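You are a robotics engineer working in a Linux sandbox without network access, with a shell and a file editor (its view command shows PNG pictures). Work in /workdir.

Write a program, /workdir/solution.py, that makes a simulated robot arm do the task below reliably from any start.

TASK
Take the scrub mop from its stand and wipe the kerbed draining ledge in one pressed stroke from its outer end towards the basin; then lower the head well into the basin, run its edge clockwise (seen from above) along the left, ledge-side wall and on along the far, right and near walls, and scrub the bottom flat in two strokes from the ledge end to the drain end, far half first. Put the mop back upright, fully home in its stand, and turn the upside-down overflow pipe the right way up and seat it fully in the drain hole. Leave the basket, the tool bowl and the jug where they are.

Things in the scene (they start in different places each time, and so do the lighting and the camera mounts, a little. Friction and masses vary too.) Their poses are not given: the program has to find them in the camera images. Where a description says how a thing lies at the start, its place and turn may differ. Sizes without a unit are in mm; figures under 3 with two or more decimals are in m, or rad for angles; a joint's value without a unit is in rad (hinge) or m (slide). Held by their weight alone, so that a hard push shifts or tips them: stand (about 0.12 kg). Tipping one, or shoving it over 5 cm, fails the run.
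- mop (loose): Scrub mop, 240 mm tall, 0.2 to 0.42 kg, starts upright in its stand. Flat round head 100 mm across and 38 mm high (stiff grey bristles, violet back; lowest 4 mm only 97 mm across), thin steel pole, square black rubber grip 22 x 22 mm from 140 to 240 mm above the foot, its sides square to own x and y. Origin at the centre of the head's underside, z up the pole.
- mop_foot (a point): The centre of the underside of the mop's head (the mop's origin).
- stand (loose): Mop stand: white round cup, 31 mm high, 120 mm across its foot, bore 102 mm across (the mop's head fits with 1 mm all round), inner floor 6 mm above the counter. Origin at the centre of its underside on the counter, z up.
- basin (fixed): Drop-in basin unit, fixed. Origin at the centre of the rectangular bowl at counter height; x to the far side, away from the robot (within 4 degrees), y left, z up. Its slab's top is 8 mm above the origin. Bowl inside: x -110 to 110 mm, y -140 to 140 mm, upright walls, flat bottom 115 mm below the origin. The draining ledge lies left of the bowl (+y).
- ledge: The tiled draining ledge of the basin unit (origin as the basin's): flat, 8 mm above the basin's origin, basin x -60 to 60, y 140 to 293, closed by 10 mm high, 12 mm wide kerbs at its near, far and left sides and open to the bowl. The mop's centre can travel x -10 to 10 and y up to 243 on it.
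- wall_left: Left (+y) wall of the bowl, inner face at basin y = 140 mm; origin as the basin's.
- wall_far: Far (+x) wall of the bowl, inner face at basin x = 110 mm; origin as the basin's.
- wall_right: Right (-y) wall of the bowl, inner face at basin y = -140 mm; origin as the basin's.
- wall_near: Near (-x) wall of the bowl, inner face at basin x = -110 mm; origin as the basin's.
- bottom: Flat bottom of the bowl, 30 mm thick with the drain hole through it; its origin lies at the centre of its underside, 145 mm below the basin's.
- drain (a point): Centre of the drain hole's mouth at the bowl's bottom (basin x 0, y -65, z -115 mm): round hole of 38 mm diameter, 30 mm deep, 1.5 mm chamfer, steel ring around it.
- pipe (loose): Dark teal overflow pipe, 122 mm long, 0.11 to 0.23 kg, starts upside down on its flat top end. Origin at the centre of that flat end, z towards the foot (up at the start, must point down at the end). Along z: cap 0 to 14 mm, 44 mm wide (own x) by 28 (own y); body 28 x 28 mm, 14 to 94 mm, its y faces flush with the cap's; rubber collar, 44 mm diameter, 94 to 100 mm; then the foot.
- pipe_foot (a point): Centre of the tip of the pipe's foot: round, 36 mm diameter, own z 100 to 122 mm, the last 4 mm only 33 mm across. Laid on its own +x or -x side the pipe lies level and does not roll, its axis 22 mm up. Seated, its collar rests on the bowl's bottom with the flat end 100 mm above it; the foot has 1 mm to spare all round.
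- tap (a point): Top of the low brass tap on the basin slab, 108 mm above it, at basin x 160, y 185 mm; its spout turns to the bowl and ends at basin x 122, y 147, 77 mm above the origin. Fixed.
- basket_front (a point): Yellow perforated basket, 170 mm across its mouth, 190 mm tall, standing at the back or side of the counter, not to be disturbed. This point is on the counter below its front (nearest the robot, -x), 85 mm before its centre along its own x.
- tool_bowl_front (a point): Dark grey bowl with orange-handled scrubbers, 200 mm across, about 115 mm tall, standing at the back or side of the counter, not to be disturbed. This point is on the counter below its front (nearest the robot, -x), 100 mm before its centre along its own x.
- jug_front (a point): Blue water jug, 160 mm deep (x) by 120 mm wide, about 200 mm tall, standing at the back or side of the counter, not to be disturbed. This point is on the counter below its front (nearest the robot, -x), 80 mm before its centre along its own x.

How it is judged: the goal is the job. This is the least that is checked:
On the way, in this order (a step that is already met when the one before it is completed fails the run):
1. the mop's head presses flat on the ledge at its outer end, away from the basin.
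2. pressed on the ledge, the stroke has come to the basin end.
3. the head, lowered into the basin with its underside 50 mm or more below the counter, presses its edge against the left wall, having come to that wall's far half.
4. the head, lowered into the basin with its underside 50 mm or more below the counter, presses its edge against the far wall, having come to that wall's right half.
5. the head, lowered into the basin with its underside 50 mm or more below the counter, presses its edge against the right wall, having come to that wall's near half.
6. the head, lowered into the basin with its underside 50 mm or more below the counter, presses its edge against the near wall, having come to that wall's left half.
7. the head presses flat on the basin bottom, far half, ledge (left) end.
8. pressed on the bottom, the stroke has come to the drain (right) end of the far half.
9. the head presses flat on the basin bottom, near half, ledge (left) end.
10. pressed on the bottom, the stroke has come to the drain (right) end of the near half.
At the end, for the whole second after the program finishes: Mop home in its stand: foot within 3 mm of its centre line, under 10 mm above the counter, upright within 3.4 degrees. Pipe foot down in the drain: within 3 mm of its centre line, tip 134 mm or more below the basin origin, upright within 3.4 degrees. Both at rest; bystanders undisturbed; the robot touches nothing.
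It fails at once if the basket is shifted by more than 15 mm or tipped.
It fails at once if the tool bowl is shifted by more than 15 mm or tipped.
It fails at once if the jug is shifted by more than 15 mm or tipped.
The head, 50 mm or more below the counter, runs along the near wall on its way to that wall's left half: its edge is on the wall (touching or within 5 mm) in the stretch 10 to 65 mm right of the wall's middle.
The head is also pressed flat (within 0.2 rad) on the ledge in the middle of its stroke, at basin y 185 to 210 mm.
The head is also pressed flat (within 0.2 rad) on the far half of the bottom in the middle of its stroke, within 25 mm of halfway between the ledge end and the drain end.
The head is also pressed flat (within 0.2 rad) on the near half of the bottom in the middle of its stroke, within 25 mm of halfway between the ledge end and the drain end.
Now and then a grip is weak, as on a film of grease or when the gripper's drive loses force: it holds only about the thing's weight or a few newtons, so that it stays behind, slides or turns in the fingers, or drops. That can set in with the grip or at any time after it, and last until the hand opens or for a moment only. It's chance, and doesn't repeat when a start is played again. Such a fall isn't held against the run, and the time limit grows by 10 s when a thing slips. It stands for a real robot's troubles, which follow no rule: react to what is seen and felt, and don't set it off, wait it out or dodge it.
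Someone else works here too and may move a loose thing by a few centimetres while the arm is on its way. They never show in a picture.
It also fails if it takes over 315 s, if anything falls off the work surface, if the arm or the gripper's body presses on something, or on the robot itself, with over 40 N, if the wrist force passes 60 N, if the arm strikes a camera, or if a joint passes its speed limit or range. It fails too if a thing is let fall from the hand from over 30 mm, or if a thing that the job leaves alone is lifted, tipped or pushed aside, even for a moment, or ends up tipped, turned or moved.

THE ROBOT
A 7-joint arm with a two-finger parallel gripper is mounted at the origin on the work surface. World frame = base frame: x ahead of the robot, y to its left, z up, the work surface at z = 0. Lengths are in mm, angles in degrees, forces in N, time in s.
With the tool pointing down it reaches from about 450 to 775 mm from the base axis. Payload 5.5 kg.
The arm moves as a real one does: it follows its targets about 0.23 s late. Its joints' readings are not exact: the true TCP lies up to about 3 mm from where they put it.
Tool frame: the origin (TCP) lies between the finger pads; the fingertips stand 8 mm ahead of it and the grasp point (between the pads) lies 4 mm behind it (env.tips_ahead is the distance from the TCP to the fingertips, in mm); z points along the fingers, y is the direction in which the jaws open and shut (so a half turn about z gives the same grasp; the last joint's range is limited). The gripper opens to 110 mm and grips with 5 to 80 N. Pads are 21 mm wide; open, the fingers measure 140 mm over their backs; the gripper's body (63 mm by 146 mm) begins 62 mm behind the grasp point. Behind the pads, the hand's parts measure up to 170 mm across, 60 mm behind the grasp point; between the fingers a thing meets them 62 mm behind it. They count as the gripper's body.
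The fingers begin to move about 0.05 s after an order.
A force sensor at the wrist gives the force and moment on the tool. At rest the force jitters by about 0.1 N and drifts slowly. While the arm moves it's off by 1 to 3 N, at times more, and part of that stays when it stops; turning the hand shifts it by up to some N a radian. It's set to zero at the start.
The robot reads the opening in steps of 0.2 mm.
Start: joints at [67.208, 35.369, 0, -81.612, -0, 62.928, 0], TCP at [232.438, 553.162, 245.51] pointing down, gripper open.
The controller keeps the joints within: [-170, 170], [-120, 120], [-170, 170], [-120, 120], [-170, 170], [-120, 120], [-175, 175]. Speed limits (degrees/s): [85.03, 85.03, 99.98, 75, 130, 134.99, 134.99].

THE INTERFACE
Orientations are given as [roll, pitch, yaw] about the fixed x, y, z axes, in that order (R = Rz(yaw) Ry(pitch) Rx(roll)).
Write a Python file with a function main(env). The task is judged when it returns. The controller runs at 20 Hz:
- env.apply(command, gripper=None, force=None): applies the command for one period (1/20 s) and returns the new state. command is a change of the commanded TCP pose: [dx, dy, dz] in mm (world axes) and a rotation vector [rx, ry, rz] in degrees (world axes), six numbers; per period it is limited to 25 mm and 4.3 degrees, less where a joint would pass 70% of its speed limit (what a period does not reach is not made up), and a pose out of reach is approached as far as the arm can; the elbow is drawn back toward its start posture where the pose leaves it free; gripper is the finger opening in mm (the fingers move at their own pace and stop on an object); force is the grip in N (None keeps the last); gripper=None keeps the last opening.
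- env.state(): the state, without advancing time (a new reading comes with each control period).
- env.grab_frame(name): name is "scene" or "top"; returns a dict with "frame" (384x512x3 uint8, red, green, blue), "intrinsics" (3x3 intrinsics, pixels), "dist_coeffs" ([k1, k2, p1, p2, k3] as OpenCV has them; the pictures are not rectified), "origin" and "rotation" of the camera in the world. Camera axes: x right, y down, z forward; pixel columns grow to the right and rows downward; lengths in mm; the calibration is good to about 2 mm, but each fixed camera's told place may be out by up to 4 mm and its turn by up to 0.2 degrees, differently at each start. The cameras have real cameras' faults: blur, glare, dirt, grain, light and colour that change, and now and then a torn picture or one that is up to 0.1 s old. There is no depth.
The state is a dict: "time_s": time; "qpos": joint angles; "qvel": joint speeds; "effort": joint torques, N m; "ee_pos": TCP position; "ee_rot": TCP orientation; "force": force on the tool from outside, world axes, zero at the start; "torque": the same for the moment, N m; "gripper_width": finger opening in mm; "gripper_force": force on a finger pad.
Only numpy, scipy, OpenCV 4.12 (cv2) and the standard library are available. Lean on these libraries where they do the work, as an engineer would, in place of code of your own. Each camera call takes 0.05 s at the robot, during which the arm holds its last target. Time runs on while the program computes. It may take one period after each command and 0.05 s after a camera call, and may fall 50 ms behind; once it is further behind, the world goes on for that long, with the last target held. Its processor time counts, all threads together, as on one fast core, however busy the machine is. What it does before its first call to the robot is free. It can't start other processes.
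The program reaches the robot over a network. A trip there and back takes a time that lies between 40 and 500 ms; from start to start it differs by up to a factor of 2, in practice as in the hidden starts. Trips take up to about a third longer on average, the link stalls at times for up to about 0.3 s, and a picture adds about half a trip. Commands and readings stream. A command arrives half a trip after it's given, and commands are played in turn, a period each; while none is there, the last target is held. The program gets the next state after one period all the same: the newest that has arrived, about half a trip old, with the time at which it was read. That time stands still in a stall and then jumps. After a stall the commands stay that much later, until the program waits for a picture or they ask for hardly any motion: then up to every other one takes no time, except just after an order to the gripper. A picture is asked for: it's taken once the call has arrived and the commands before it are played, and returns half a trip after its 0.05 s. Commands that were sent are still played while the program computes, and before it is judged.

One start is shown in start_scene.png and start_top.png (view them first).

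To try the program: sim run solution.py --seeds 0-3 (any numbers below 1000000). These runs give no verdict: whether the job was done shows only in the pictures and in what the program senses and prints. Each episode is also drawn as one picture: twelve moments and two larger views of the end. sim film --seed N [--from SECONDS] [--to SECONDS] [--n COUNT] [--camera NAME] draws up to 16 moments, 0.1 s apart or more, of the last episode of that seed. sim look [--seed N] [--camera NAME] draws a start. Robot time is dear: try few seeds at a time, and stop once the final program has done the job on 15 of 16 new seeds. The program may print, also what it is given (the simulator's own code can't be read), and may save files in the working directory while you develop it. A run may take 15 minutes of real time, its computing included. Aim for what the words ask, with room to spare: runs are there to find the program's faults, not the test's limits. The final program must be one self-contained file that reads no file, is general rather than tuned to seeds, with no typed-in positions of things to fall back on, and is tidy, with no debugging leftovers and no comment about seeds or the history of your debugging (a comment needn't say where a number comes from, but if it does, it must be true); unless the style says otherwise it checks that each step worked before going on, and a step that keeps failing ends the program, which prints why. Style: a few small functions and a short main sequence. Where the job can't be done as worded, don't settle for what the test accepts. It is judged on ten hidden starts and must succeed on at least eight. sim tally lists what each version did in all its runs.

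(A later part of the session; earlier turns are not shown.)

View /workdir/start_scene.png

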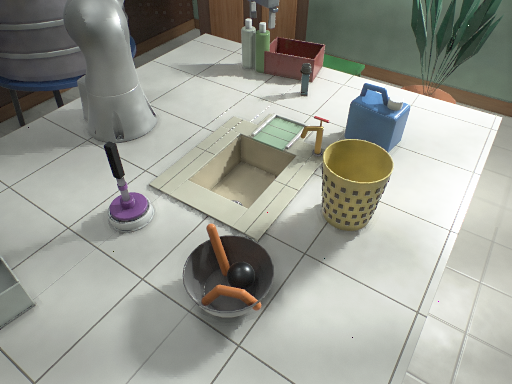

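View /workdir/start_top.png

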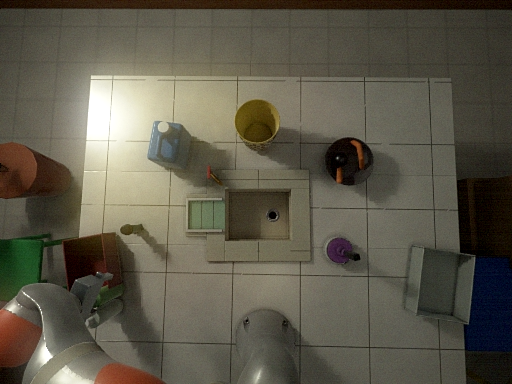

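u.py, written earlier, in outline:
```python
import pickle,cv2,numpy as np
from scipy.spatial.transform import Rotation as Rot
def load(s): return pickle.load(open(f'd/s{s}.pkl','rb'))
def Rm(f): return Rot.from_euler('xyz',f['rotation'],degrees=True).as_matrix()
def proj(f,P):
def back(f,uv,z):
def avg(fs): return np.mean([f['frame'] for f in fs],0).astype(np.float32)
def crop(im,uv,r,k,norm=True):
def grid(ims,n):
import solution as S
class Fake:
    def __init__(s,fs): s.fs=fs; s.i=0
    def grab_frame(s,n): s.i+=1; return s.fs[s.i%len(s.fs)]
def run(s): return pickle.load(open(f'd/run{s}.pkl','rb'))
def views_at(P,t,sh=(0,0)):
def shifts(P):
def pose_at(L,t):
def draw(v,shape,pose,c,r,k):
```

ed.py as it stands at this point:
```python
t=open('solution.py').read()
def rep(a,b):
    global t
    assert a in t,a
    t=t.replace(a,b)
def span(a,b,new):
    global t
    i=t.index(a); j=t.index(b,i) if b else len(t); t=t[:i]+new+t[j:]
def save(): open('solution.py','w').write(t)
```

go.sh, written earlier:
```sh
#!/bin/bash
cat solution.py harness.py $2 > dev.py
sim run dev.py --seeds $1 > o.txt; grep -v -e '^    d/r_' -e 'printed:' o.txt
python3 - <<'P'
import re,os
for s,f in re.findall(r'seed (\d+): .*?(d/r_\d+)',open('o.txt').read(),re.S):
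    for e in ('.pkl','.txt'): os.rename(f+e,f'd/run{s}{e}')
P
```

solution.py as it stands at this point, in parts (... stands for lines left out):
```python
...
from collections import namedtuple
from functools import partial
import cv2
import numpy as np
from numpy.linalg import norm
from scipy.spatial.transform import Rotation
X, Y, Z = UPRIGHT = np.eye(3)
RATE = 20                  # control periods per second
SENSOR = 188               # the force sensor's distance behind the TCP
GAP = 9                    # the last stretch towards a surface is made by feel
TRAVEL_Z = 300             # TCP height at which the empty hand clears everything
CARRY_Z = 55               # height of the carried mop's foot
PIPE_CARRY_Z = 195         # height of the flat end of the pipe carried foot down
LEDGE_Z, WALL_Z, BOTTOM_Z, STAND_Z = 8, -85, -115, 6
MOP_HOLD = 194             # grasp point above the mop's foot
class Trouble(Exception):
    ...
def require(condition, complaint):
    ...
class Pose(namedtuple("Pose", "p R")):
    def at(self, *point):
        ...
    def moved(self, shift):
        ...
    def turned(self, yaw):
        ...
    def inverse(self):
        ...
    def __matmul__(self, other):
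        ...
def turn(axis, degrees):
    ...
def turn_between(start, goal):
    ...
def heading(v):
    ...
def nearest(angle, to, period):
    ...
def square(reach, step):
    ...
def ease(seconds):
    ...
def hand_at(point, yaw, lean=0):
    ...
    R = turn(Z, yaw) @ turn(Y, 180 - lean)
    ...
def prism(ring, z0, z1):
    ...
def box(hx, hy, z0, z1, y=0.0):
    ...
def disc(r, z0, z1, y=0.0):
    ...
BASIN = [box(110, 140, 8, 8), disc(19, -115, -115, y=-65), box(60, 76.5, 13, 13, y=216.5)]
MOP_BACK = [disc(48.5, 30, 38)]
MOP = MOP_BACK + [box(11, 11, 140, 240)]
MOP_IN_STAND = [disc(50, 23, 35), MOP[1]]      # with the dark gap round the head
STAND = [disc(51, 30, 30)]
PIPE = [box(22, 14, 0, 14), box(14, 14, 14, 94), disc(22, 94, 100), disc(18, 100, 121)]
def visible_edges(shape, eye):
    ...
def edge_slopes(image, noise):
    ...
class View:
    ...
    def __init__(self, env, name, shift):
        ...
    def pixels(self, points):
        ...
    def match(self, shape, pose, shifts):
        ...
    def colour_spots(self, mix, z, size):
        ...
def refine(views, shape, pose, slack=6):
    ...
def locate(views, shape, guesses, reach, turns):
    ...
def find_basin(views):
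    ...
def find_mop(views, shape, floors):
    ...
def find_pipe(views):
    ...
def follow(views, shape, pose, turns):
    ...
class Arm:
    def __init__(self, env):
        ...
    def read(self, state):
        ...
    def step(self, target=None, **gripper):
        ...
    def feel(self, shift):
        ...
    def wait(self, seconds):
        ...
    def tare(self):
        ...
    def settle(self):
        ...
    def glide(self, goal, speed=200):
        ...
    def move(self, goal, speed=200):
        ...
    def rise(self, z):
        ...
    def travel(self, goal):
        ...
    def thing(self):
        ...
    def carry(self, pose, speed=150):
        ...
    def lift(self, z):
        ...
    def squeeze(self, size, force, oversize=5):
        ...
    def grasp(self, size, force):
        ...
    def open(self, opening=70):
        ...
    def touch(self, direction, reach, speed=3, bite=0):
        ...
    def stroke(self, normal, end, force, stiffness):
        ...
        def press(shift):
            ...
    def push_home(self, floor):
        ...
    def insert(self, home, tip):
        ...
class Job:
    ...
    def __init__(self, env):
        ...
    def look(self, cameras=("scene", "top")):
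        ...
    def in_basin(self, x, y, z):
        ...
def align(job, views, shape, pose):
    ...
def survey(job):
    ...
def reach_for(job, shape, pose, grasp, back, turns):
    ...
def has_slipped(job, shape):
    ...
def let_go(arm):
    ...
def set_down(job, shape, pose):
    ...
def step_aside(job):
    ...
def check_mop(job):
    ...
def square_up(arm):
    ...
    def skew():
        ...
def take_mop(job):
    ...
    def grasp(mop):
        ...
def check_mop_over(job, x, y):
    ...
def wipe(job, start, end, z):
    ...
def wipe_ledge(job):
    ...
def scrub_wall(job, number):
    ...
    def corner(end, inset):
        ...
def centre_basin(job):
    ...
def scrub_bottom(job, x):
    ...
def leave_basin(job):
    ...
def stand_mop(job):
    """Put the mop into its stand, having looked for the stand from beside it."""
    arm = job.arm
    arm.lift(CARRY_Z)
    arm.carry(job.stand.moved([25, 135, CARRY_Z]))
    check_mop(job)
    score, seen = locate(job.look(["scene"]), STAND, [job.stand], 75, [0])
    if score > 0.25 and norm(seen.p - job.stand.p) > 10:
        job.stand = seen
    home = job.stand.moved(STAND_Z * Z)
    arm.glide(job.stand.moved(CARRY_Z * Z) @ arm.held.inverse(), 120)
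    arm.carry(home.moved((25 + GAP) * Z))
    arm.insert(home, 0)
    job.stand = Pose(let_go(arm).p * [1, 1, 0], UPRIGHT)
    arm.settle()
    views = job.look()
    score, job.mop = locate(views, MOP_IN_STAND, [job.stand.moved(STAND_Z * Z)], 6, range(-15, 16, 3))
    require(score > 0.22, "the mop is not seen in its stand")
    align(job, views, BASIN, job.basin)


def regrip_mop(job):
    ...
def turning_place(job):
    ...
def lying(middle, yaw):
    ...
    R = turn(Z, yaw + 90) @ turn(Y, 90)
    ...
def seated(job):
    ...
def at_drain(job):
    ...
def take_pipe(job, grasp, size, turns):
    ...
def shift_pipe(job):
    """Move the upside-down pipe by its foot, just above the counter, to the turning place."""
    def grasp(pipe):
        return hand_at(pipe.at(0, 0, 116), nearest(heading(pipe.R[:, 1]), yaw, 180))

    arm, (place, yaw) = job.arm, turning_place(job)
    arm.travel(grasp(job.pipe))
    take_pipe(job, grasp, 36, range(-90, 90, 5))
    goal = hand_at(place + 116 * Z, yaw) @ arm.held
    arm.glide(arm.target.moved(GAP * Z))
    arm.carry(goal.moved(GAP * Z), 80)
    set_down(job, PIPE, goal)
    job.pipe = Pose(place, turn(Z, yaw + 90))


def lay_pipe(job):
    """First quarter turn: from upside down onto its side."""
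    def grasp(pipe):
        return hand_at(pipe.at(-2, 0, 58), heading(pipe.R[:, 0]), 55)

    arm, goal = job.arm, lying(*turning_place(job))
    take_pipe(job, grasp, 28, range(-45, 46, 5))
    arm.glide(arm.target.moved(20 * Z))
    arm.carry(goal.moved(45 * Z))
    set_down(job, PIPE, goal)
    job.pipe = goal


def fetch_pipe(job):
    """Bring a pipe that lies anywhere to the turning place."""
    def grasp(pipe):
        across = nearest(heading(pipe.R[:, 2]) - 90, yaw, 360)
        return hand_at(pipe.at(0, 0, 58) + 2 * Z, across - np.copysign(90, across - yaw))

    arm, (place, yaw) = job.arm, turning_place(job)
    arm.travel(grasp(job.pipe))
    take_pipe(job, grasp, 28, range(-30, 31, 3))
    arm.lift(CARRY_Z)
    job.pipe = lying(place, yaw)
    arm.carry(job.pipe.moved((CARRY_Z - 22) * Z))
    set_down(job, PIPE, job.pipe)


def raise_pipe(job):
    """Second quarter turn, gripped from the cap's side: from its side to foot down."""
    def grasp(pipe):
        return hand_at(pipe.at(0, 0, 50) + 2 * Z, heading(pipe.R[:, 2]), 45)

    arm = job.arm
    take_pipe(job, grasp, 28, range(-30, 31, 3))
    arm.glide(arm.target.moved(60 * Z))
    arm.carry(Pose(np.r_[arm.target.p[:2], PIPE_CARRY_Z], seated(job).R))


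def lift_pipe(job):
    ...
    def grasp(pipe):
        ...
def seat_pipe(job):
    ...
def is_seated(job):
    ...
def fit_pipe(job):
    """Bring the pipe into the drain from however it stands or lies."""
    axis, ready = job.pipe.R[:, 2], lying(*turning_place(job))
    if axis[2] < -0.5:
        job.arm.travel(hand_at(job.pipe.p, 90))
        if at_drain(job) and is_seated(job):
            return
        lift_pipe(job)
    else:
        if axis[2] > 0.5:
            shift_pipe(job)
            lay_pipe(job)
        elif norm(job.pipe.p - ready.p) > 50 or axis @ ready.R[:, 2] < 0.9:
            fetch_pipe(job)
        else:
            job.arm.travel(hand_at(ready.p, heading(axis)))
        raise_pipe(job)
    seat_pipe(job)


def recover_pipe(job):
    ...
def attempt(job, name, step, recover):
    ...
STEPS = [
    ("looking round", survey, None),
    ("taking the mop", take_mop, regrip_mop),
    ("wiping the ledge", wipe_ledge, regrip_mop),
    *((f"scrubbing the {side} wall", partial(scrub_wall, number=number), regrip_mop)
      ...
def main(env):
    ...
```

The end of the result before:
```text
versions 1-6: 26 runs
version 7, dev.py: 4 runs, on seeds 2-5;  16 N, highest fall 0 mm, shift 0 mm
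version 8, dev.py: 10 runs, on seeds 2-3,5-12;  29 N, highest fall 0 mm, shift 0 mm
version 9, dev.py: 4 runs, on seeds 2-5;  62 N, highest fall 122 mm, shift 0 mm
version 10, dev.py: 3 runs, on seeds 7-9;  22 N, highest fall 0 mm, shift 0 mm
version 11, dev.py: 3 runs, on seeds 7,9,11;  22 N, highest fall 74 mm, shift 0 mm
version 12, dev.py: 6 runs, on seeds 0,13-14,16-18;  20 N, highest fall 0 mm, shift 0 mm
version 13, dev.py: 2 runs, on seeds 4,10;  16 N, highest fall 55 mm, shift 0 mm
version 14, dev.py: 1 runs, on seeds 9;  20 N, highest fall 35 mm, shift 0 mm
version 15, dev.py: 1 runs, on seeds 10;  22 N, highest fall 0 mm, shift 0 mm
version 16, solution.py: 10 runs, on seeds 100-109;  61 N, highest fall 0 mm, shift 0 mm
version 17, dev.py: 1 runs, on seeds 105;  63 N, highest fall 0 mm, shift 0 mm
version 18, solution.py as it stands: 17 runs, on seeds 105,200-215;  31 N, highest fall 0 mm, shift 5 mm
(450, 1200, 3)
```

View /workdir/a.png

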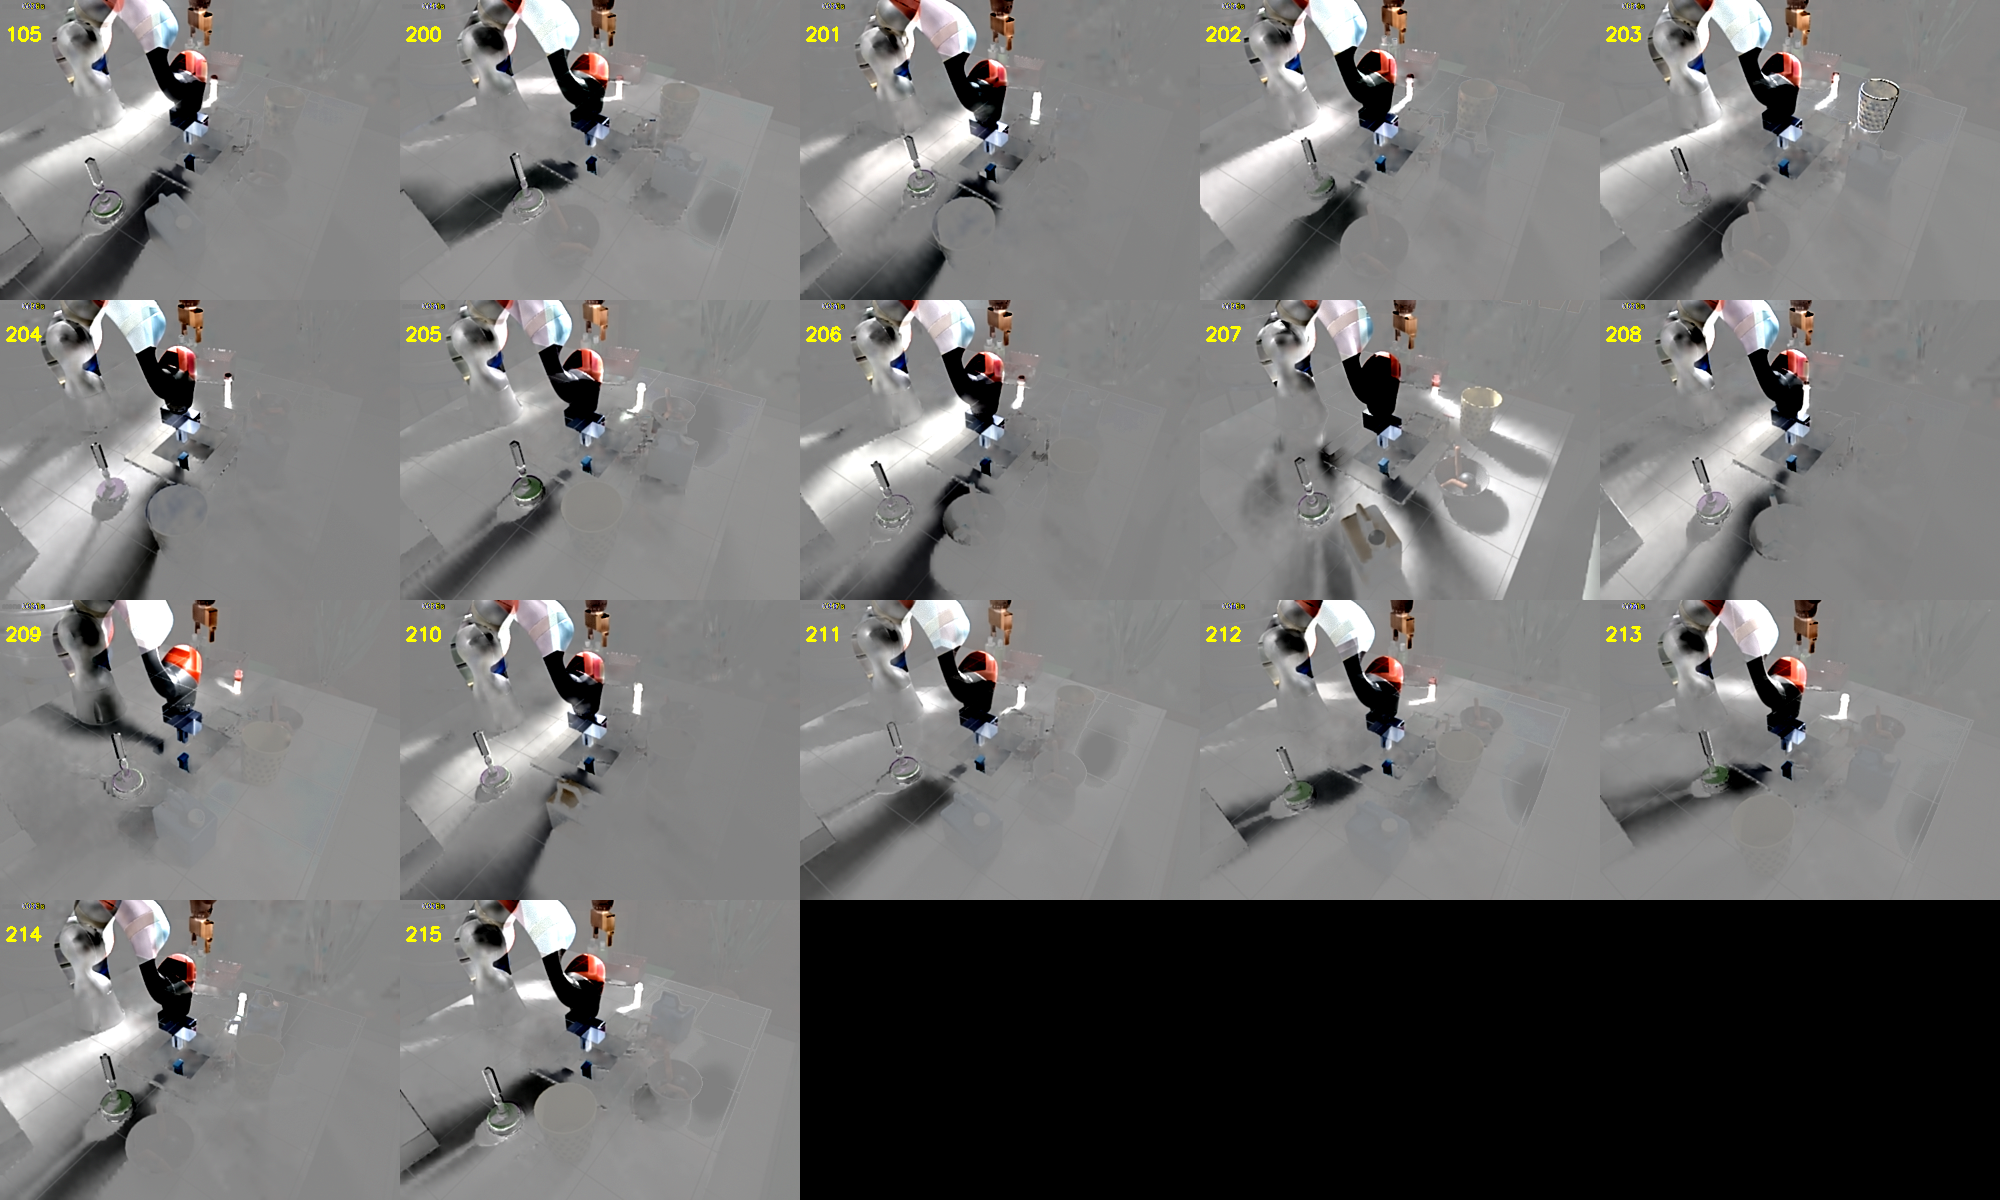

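```bash
cd /workdir; f=$(sim film --seed 203 --from 136 --to 166 --n 12 --camera top | sed 's/picture: //'); cp $f a.png; echo "STEPS[1:-1]=[]
def raise_pipe(job): raise SystemExit" > inj3.py; ./go.sh 203 inj3.py | head -3; cat d/run203.txt; python3 - <<'E'
from u import *
L,P=run(203); I=[]
for t,n,f in P[:12]:
    c=pose_at(L,t).at(0,0,65); I.append(crop(f['frame'].astype(np.float32),proj(f,[c[0],c[1],60]),30,6)); print(t,n)
cv2.imwrite('b.png',grid(I[2:],5))
E
```

View /workdir/a.png

View /workdir/b.png

```text
seed 203: stopped at 41.72 s: the program stopped with an error, or used up its computing time (41.72 s, 4.24 s of it while the program computed)
  peaks (forces smoothed over 0.04 s; joint_speed as a share of its limit): {'wrist_N': 9.08, 'joint_speed': 0.69}; upsets: ['pipe was moved 23 mm at 7.4 s']
seed 203 drawn, picture: /workdir/pics/film_89_203.png
0.0 locate ['BASIN'] 0.47 [0.54, 0.49] [544.9  34.1   0. ] yaw -1.5 axis [0. 0. 1.]
0.0 locate ['BASIN'] 0.54 [0.54] [546.9  31.1   0. ] yaw -1.5 d [ 2. -3.  0.]
0.0 locate ['BASIN'] 0.50 [0.5] [542.9  41.1   0. ] yaw -1.5 d [-2.  7.  0.]
0.0 locate ['MOP_IN_STAND'] 0.68 [0.62, 0.74] [ 395.7 -371.6    6. ] yaw -24.0 axis [0. 0. 1.]
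0.0 locate ['PIPE'] 0.54 [0.37, 0.72] [479.6 534.    0. ] yaw -235.0 axis [0. 0. 1.]
8.0 locate ['PIPE'] 0.41 [0.33, 0.48] [468.6 553.7   0. ] yaw -235.0 d [-11.   19.6   0. ]
10.0 locate ['PIPE'] 0.40 [0.34, 0.46] [469.5 552.8   0. ] yaw -160.0 d [ 0.9 -0.9  0. ]
14.1 squeeze w 35.4 F [-0.3  0.5  0.9] peak 1.2
17.0 has_slipped False ['0.41 [ 6.  -4.5  0. ]'] [414.6 407.7   8.9]
23.0 set_down qmax [46. 44.  1. 90.  1. 53. 20.]
23.0 shift_pipe qmax [67. 61.  6. 90.  5. 82. 20.]
27.0 locate ['PIPE'] 0.43 [0.08, 0.77] [415.7 405.6   0. ] yaw -245.5 d [ 1. -2.  0.]
31.0 squeeze w 27.8 F [ 0.5  0.3 -0.2] peak 1.1
34.7 has_slipped False ['0.40 [-3.  6.  0.]'] [438.7 354.9  66.8]
41.7 set_down qmax [68. 66. 18. 74. 17. 69. 50.]
41.7 lay_pipe qmax [ 68.  71.  53. 106.  31.  69. 125.]
0 scene
0 top
7.9583 scene
7.9583 top
9.975 scene
9.975 top
17.0 scene
26.9833 scene
26.9833 top
34.6667 scene
```

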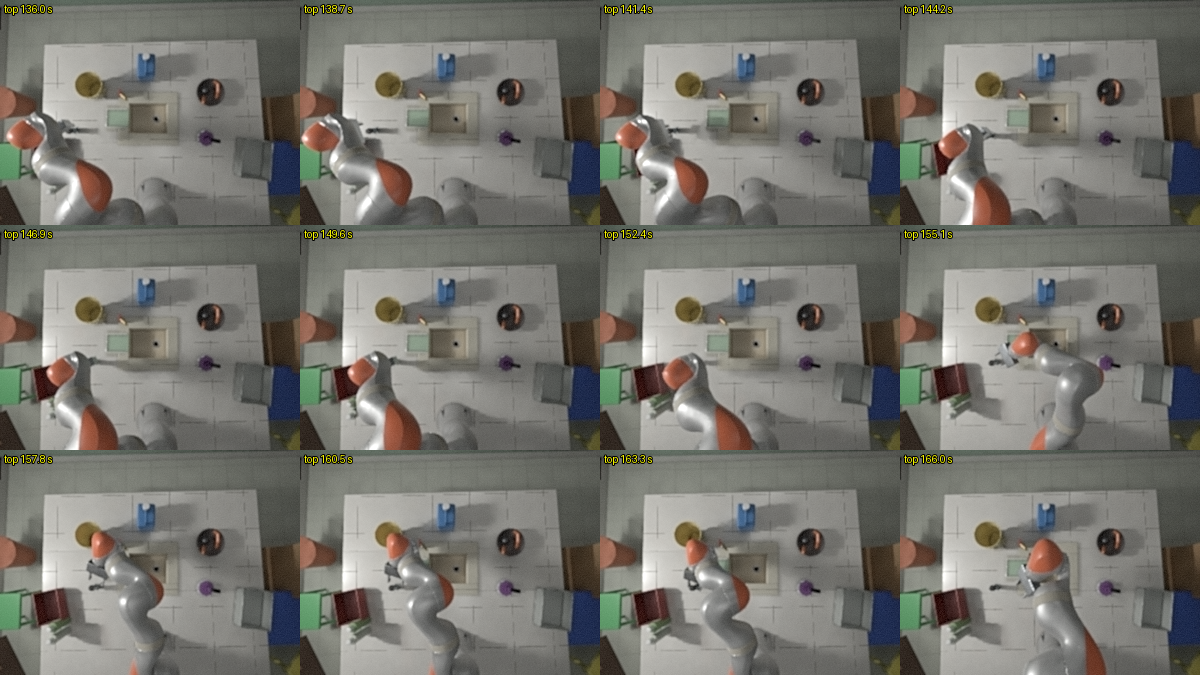

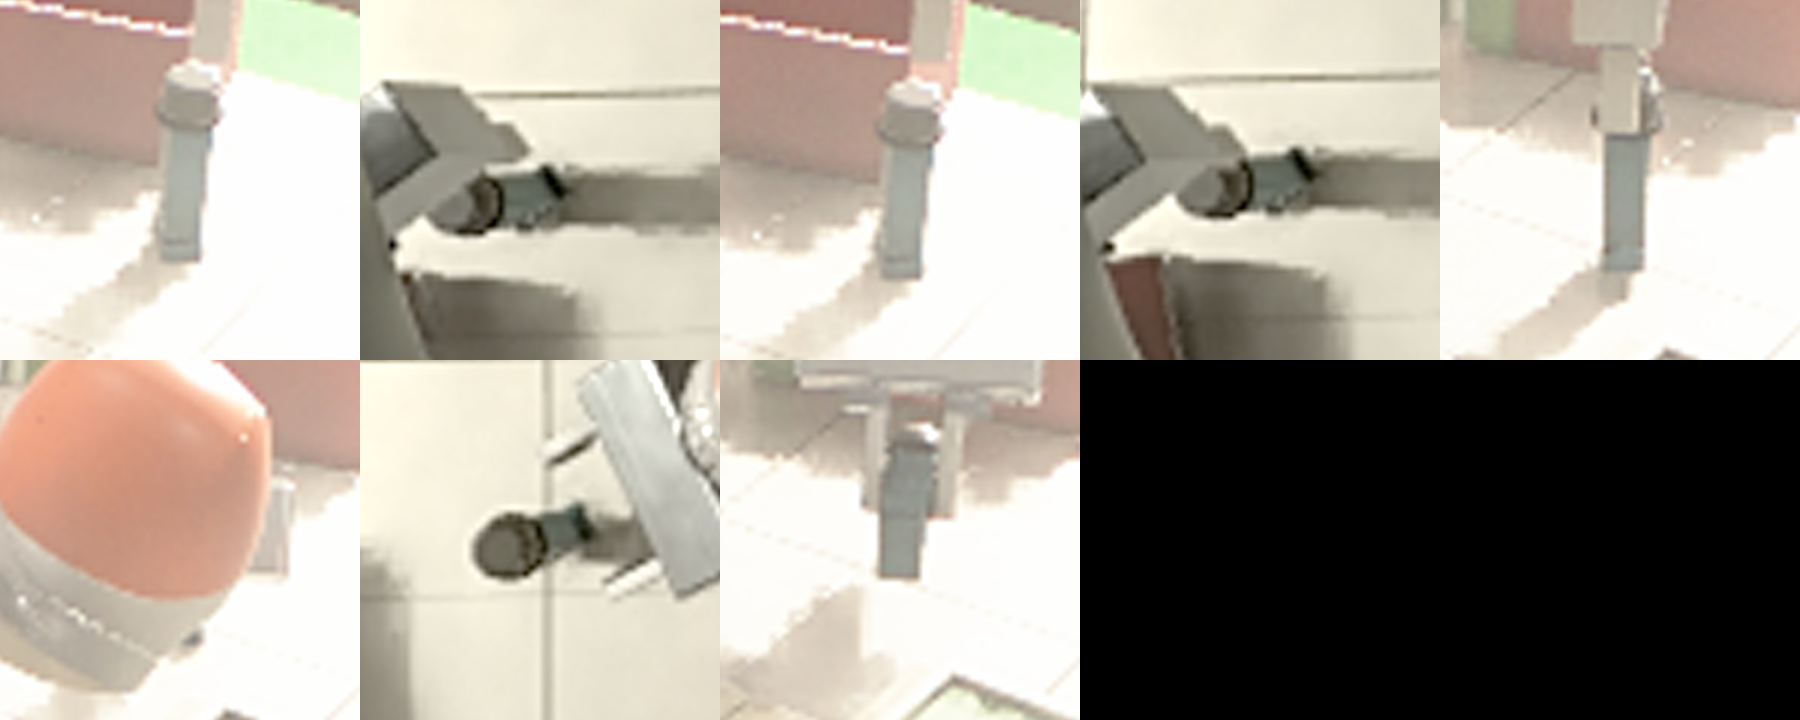

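```bash
cd /workdir; python3 - <<'E'
from ed import *
rep("take_pipe(job, grasp, 36, range(-90, 90, 5))","take_pipe(job, grasp, 36, range(-15, 16, 5))")
rep("take_pipe(job, grasp, 28, range(-45, 46, 5))","take_pipe(job, grasp, 28, [0])        # leaning any other way, the wrist could reach a bystander")
rep("""    take_pipe(job, grasp, 28, range(-30, 31, 3))
    arm.glide(arm.target.moved(60""","""    take_pipe(job, grasp, 28, range(-6, 7, 3))
    arm.glide(arm.target.moved(60""")
rep("axis @ ready.R[:, 2] < 0.9","axis @ ready.R[:, 2] < 0.97")
rep("norm(job.pipe.p - ready.p) > 50","norm(job.pipe.p - ready.p) > 40")
save()
E
sim run solution.py --seeds 203,300-307 | grep -v -e printed: -e drawn; sim tally | tail -1
```

```text
seed 203: ran (222.36 s, 6.7 s of it while the program computed)
  peaks (forces smoothed over 0.04 s; joint_speed as a share of its limit): {'wrist_N': 17.99, 'joint_speed': 0.69}; upsets: ['pipe was moved 23 mm at 133.6 s']
    175 s: the grip is weak
    219 s: the pipe's top is -0.9 mm from its seated height
    Done.
seed 300: ran (225.28 s, 7.02 s of it while the program computed)
  peaks (forces smoothed over 0.04 s; joint_speed as a share of its limit): {'wrist_N': 23.4, 'joint_speed': 0.69}; upsets: ['pipe was moved 15 mm at 137.9 s']
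    222 s: the pipe's top is -1.0 mm from its seated height
    Done.
seed 301: ran (217.96 s, 6.66 s of it while the program computed)
  peaks (forces smoothed over 0.04 s; joint_speed as a share of its limit): {'wrist_N': 21.1, 'joint_speed': 0.7}; upsets: ['pipe was moved 23 mm at 129.6 s']
    215 s: the pipe's top is -1.0 mm from its seated height
    Done.
seed 302: ran (219.32 s, 6.78 s of it while the program computed)
  peaks (forces smoothed over 0.04 s; joint_speed as a share of its limit): {'wrist_N': 17.27, 'joint_speed': 0.69}; upsets: ['pipe was moved 35 mm at 130.6 s']
    138 s: the grip is weak
    216 s: the pipe's top is -0.9 mm from its seated height
    Done.
seed 303: ran (218.27 s, 6.76 s of it while the program computed)
  peaks (forces smoothed over 0.04 s; joint_speed as a share of its limit): {'wrist_N': 16.85, 'joint_speed': 0.69}
    215 s: the pipe's top is -1.0 mm from its seated height
    Done.
seed 304: ran (222.0 s, 6.58 s of it while the program computed)
  peaks (forces smoothed over 0.04 s; joint_speed as a share of its limit): {'wrist_N': 26.81, 'joint_speed': 0.69}
    140 s: the grip is weak
    219 s: the pipe's top is -0.9 mm from its seated height
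    Done.
seed 305: ran (224.75 s, 6.62 s of it while the program computed)
  peaks (forces smoothed over 0.04 s; joint_speed as a share of its limit): {'wrist_N': 17.12, 'joint_speed': 0.69}; upsets: ['pipe was moved 32 mm at 27.5 s']
    222 s: the pipe's top is -1.0 mm from its seated height
    Done.
seed 306: ran (226.6 s, 6.73 s of it while the program computed)
  peaks (forces smoothed over 0.04 s; joint_speed as a share of its limit): {'wrist_N': 31.61, 'joint_speed': 0.7}; upsets: ['pipe was moved 31 mm at 134.5 s']
    224 s: the pipe's top is -1.0 mm from its seated height
    Done.
seed 307: ran (222.63 s, 6.92 s of it while the program computed)
  peaks (forces smoothed over 0.04 s; joint_speed as a share of its limit): {'wrist_N': 17.16, 'joint_speed': 0.69}
    220 s: the pipe's top is -1.0 mm from its seated height
    Done.
9 run
version 20, solution.py as it stands: 9 runs, on seeds 203,300-307; peak wrist force 32 N, highest fall 0 mm, largest shift of a thing to be left alone 0 mm
```

```bash
cd /workdir; sim run solution.py --seeds 308-315 | grep -v -e printed: -e drawn; sim tally | tail -1; wc -l solution.py; grep -n -i -e seed -e pickle -e debug -e '^import' -e '^from' solution.py; python3 - <<'E'
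import cv2,glob,numpy as np
from u import grid
I=[]
for s in range(300,316):
    im=cv2.imread(glob.glob(f'pics/film_*_{s}.png')[0])[770:1100,620:1100].copy(); cv2.putText(im,str(s),(5,20),0,.6,(0,255,255),2); I.append(im)
cv2.imwrite('a.png',grid(I,4))
E
```

View /workdir/a.png

```text
seed 308: ran (260.57 s, 7.63 s of it while the program computed)
  peaks (forces smoothed over 0.04 s; joint_speed as a share of its limit): {'wrist_N': 17.05, 'joint_speed': 0.69}; upsets: ['pipe was moved 21 mm at 31.8 s']
    51 s, scrubbing the left wall: the mop's head trails behind the hand
    258 s: the pipe's top is -0.9 mm from its seated height
    Done.
seed 309: ran (222.12 s, 6.58 s of it while the program computed)
  peaks (forces smoothed over 0.04 s; joint_speed as a share of its limit): {'wrist_N': 29.34, 'joint_speed': 0.7}
    219 s: the pipe's top is -1.0 mm from its seated height
    Done.
seed 310: ran (223.51 s, 6.5 s of it while the program computed)
  peaks (forces smoothed over 0.04 s; joint_speed as a share of its limit): {'wrist_N': 22.9, 'joint_speed': 0.69}
    220 s: the pipe's top is -1.0 mm from its seated height
    Done.
seed 311: ran (240.77 s, 7.83 s of it while the program computed)
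  peaks (forces smoothed over 0.04 s; joint_speed as a share of its limit): {'wrist_N': 21.38, 'joint_speed': 0.51}
    109 s, putting the mop back: the arm cannot reach its goal
    134 s: the grip is weak
    143 s, putting the mop back: the arm cannot reach its goal
    175 s, putting the mop back: the arm cannot reach its goal
    207 s, putting the mop back: the arm cannot reach its goal
    239 s, putting the mop back: the arm cannot reach its goal
    Stopped: putting the mop back keeps failing.
seed 312: ran (216.74 s, 6.85 s of it while the program computed)
  peaks (forces smoothed over 0.04 s; joint_speed as a share of its limit): {'wrist_N': 22.97, 'joint_speed': 0.69}; upsets: ['pipe was moved 31 mm at 131.3 s']
    214 s: the pipe's top is -1.0 mm from its seated height
    Done.
seed 313: ran (224.15 s, 6.58 s of it while the program computed)
  peaks (forces smoothed over 0.04 s; joint_speed as a share of its limit): {'wrist_N': 22.41, 'joint_speed': 0.69}; upsets: ['pipe was moved 16 mm at 27.9 s']
    221 s: the pipe's top is -0.9 mm from its seated height
    Done.
seed 314: ran (218.9 s, 6.67 s of it while the program computed)
  peaks (forces smoothed over 0.04 s; joint_speed as a share of its limit): {'wrist_N': 21.33, 'joint_speed': 0.69}; upsets: ['pipe was moved 18 mm at 131.1 s']
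    216 s: the pipe's top is -1.0 mm from its seated height
    Done.
seed 315: ran (224.12 s, 6.58 s of it while the program computed)
  peaks (forces smoothed over 0.04 s; joint_speed as a share of its limit): {'wrist_N': 21.41, 'joint_speed': 0.69}
    221 s: the pipe's top is -1.0 mm from its seated height
    Done.
8 run
version 20, solution.py as it stands: 17 runs, on seeds 203,300-315; peak wrist force 32 N, highest fall 0 mm, largest shift of a thing to be left alone 0 mm
873 solution.py
6:from collections import namedtuple
7:from functools import partial
9:import cv2
10:import numpy as np
11:from numpy.linalg import norm
12:from scipy.spatial.transform import Rotation
```

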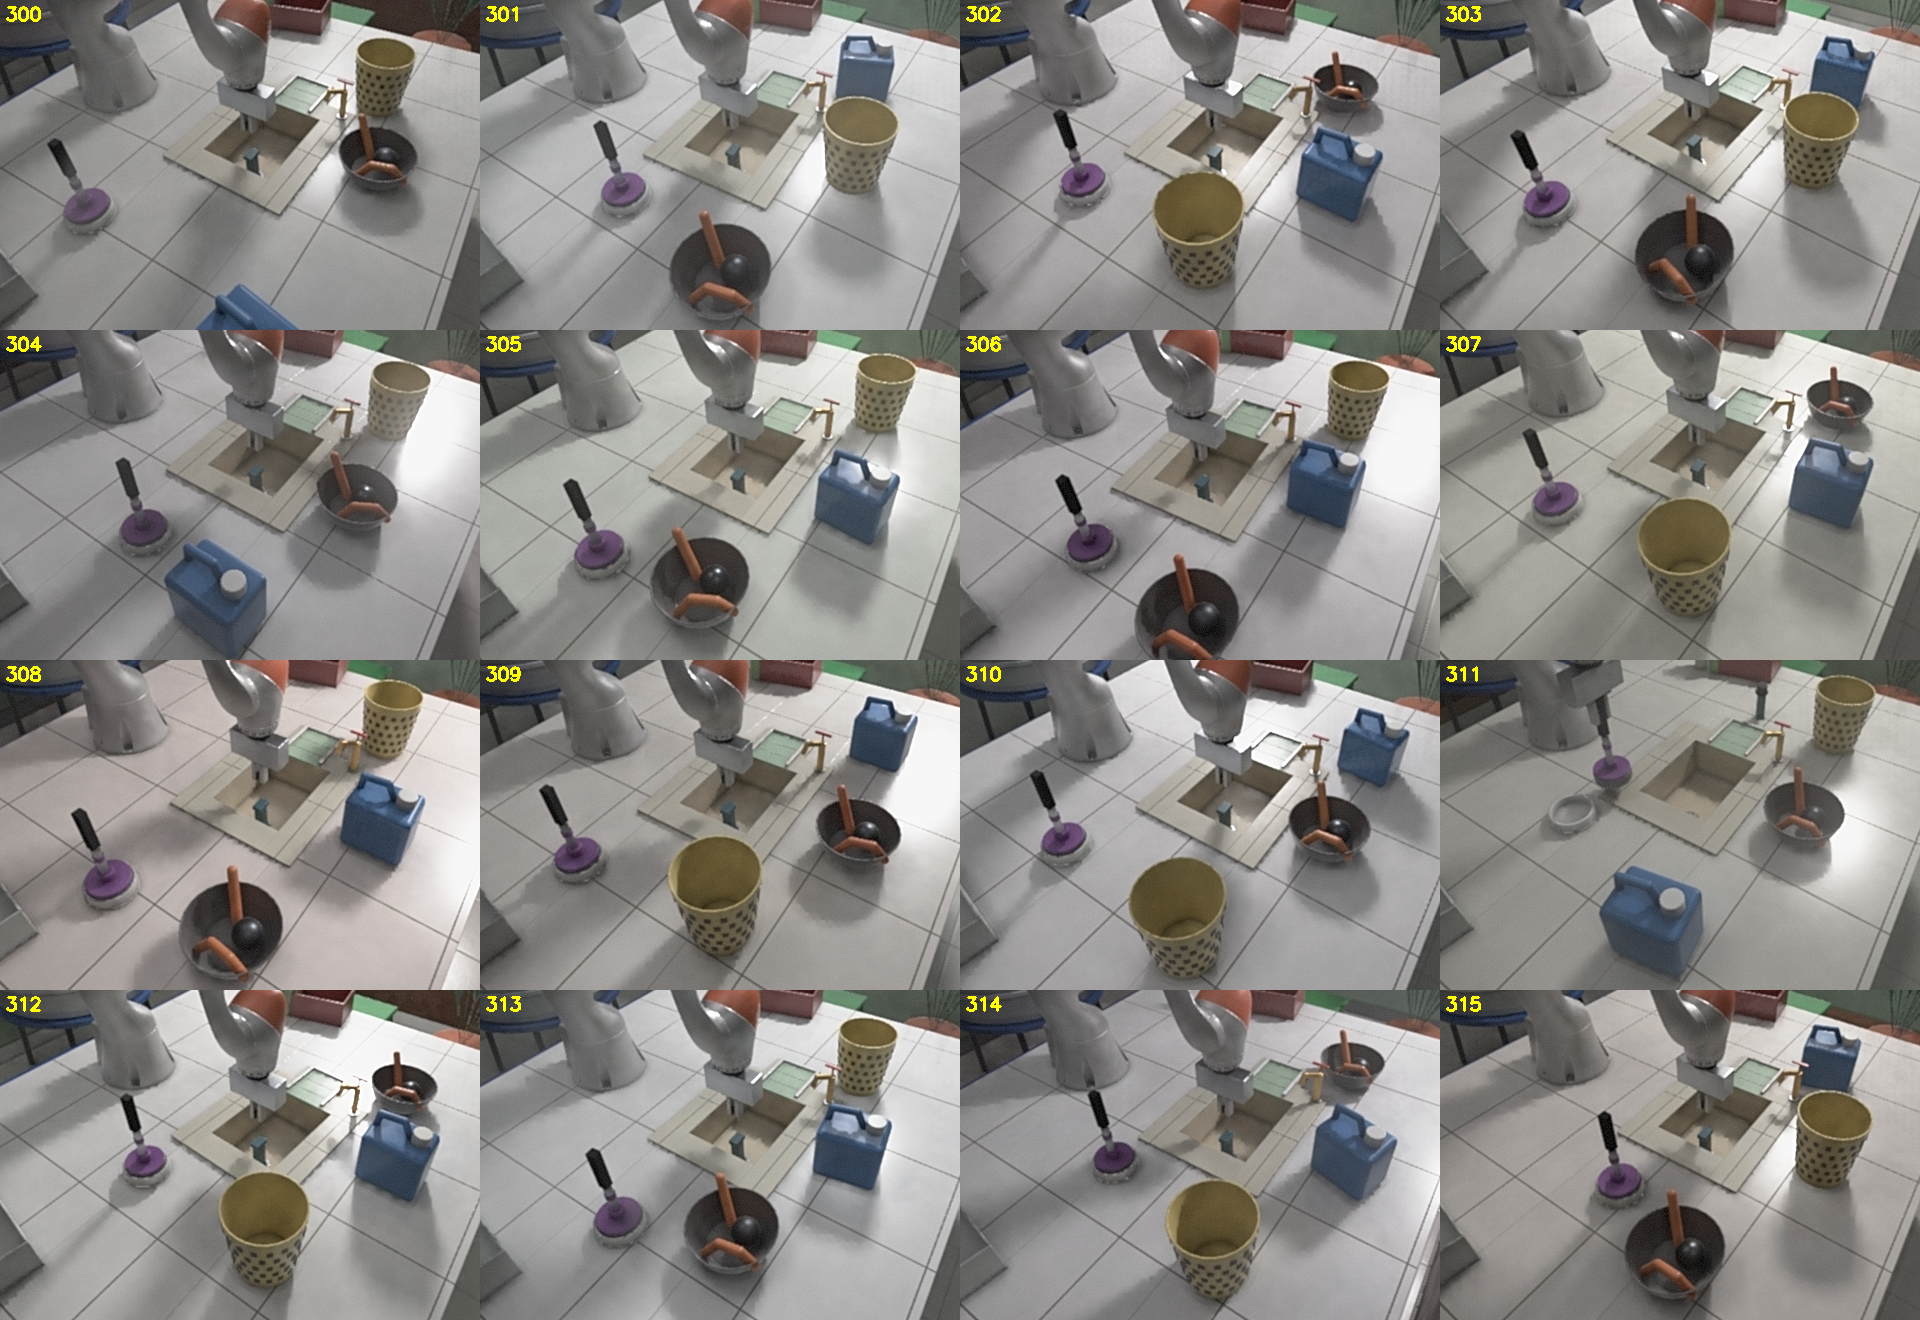

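```bash
cd /workdir; python3 - <<'E'
from ed import *
rep("""    arm.carry(job.stand.moved([25, 135, CARRY_Z]))
""","""    beside = job.stand.moved([25, 135, CARRY_Z])
    beside.p[:2] *= max(1, 420 / norm(beside.p[:2]))        # not too near the base
    arm.carry(beside)
""")
save()
E
sim run solution.py --seeds 311,312 | grep -v -e printed:; sim tally | tail -1; cp $(ls -t pics/film_*_311.png | head -1) a.png
```

View /workdir/a.png

```text
seed 311: ran (227.08 s, 6.17 s of it while the program computed)
  peaks (forces smoothed over 0.04 s; joint_speed as a share of its limit): {'wrist_N': 30.48, 'joint_speed': 0.7}
    224 s: the pipe's top is -1.0 mm from its seated height
    Done.
seed 312: ran (219.27 s, 6.72 s of it while the program computed)
  peaks (forces smoothed over 0.04 s; joint_speed as a share of its limit): {'wrist_N': 23.82, 'joint_speed': 0.69}; upsets: ['pipe was moved 31 mm at 131.1 s']
    216 s: the pipe's top is -1.0 mm from its seated height
    Done.
seed 311 drawn, picture: /workdir/pics/film_108_311.png
seed 312 drawn, picture: /workdir/pics/film_108_312.png
2 run
version 21, solution.py as it stands: 2 runs, on seeds 311-312; peak wrist force 30 N, highest fall 0 mm, largest shift of a thing to be left alone 0 mm
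```

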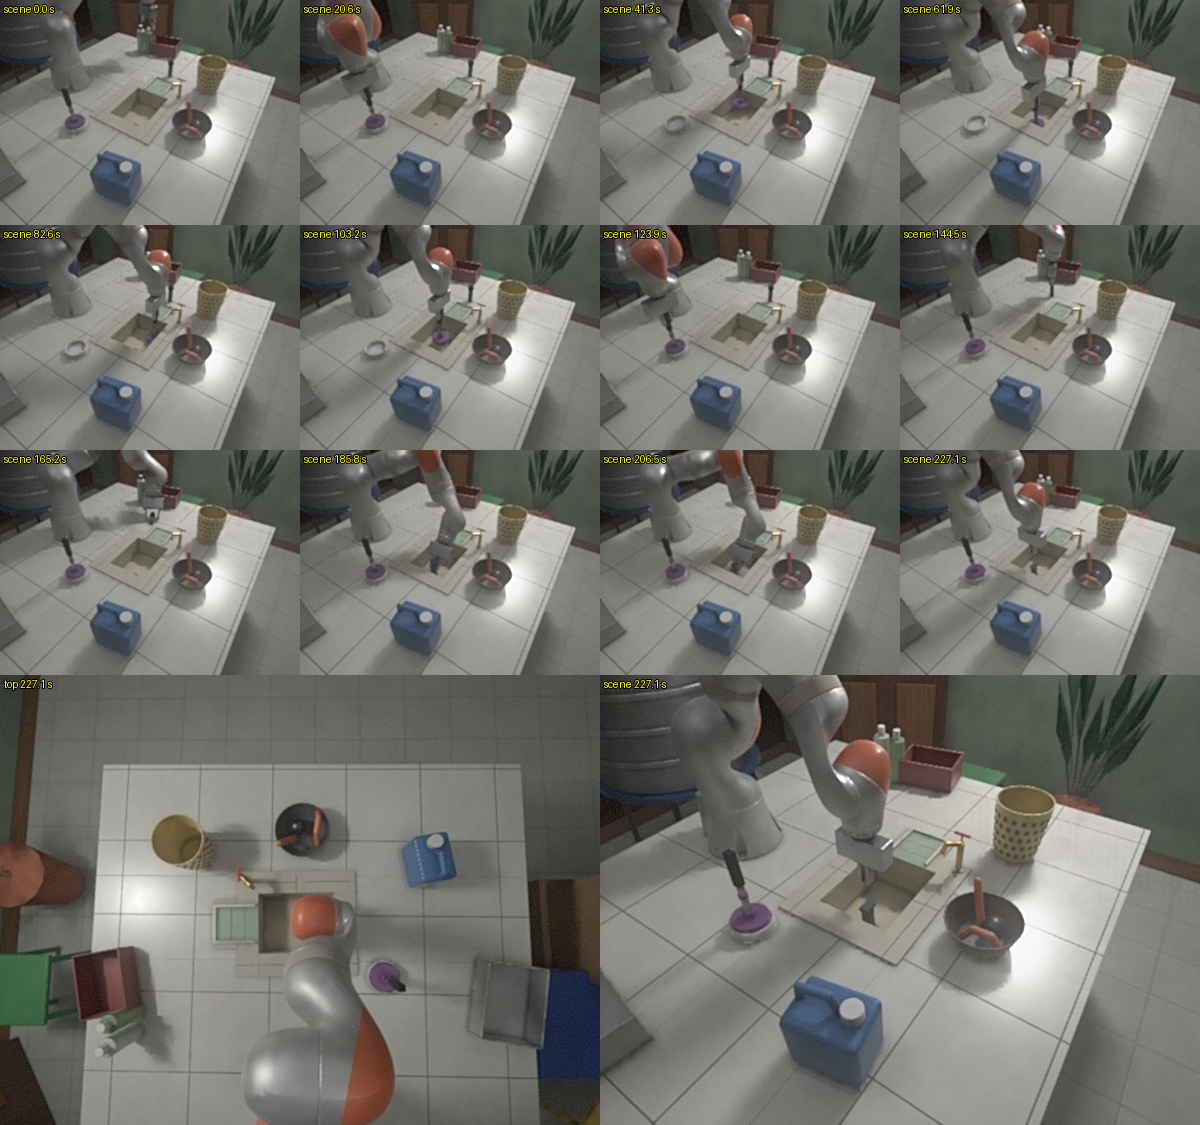

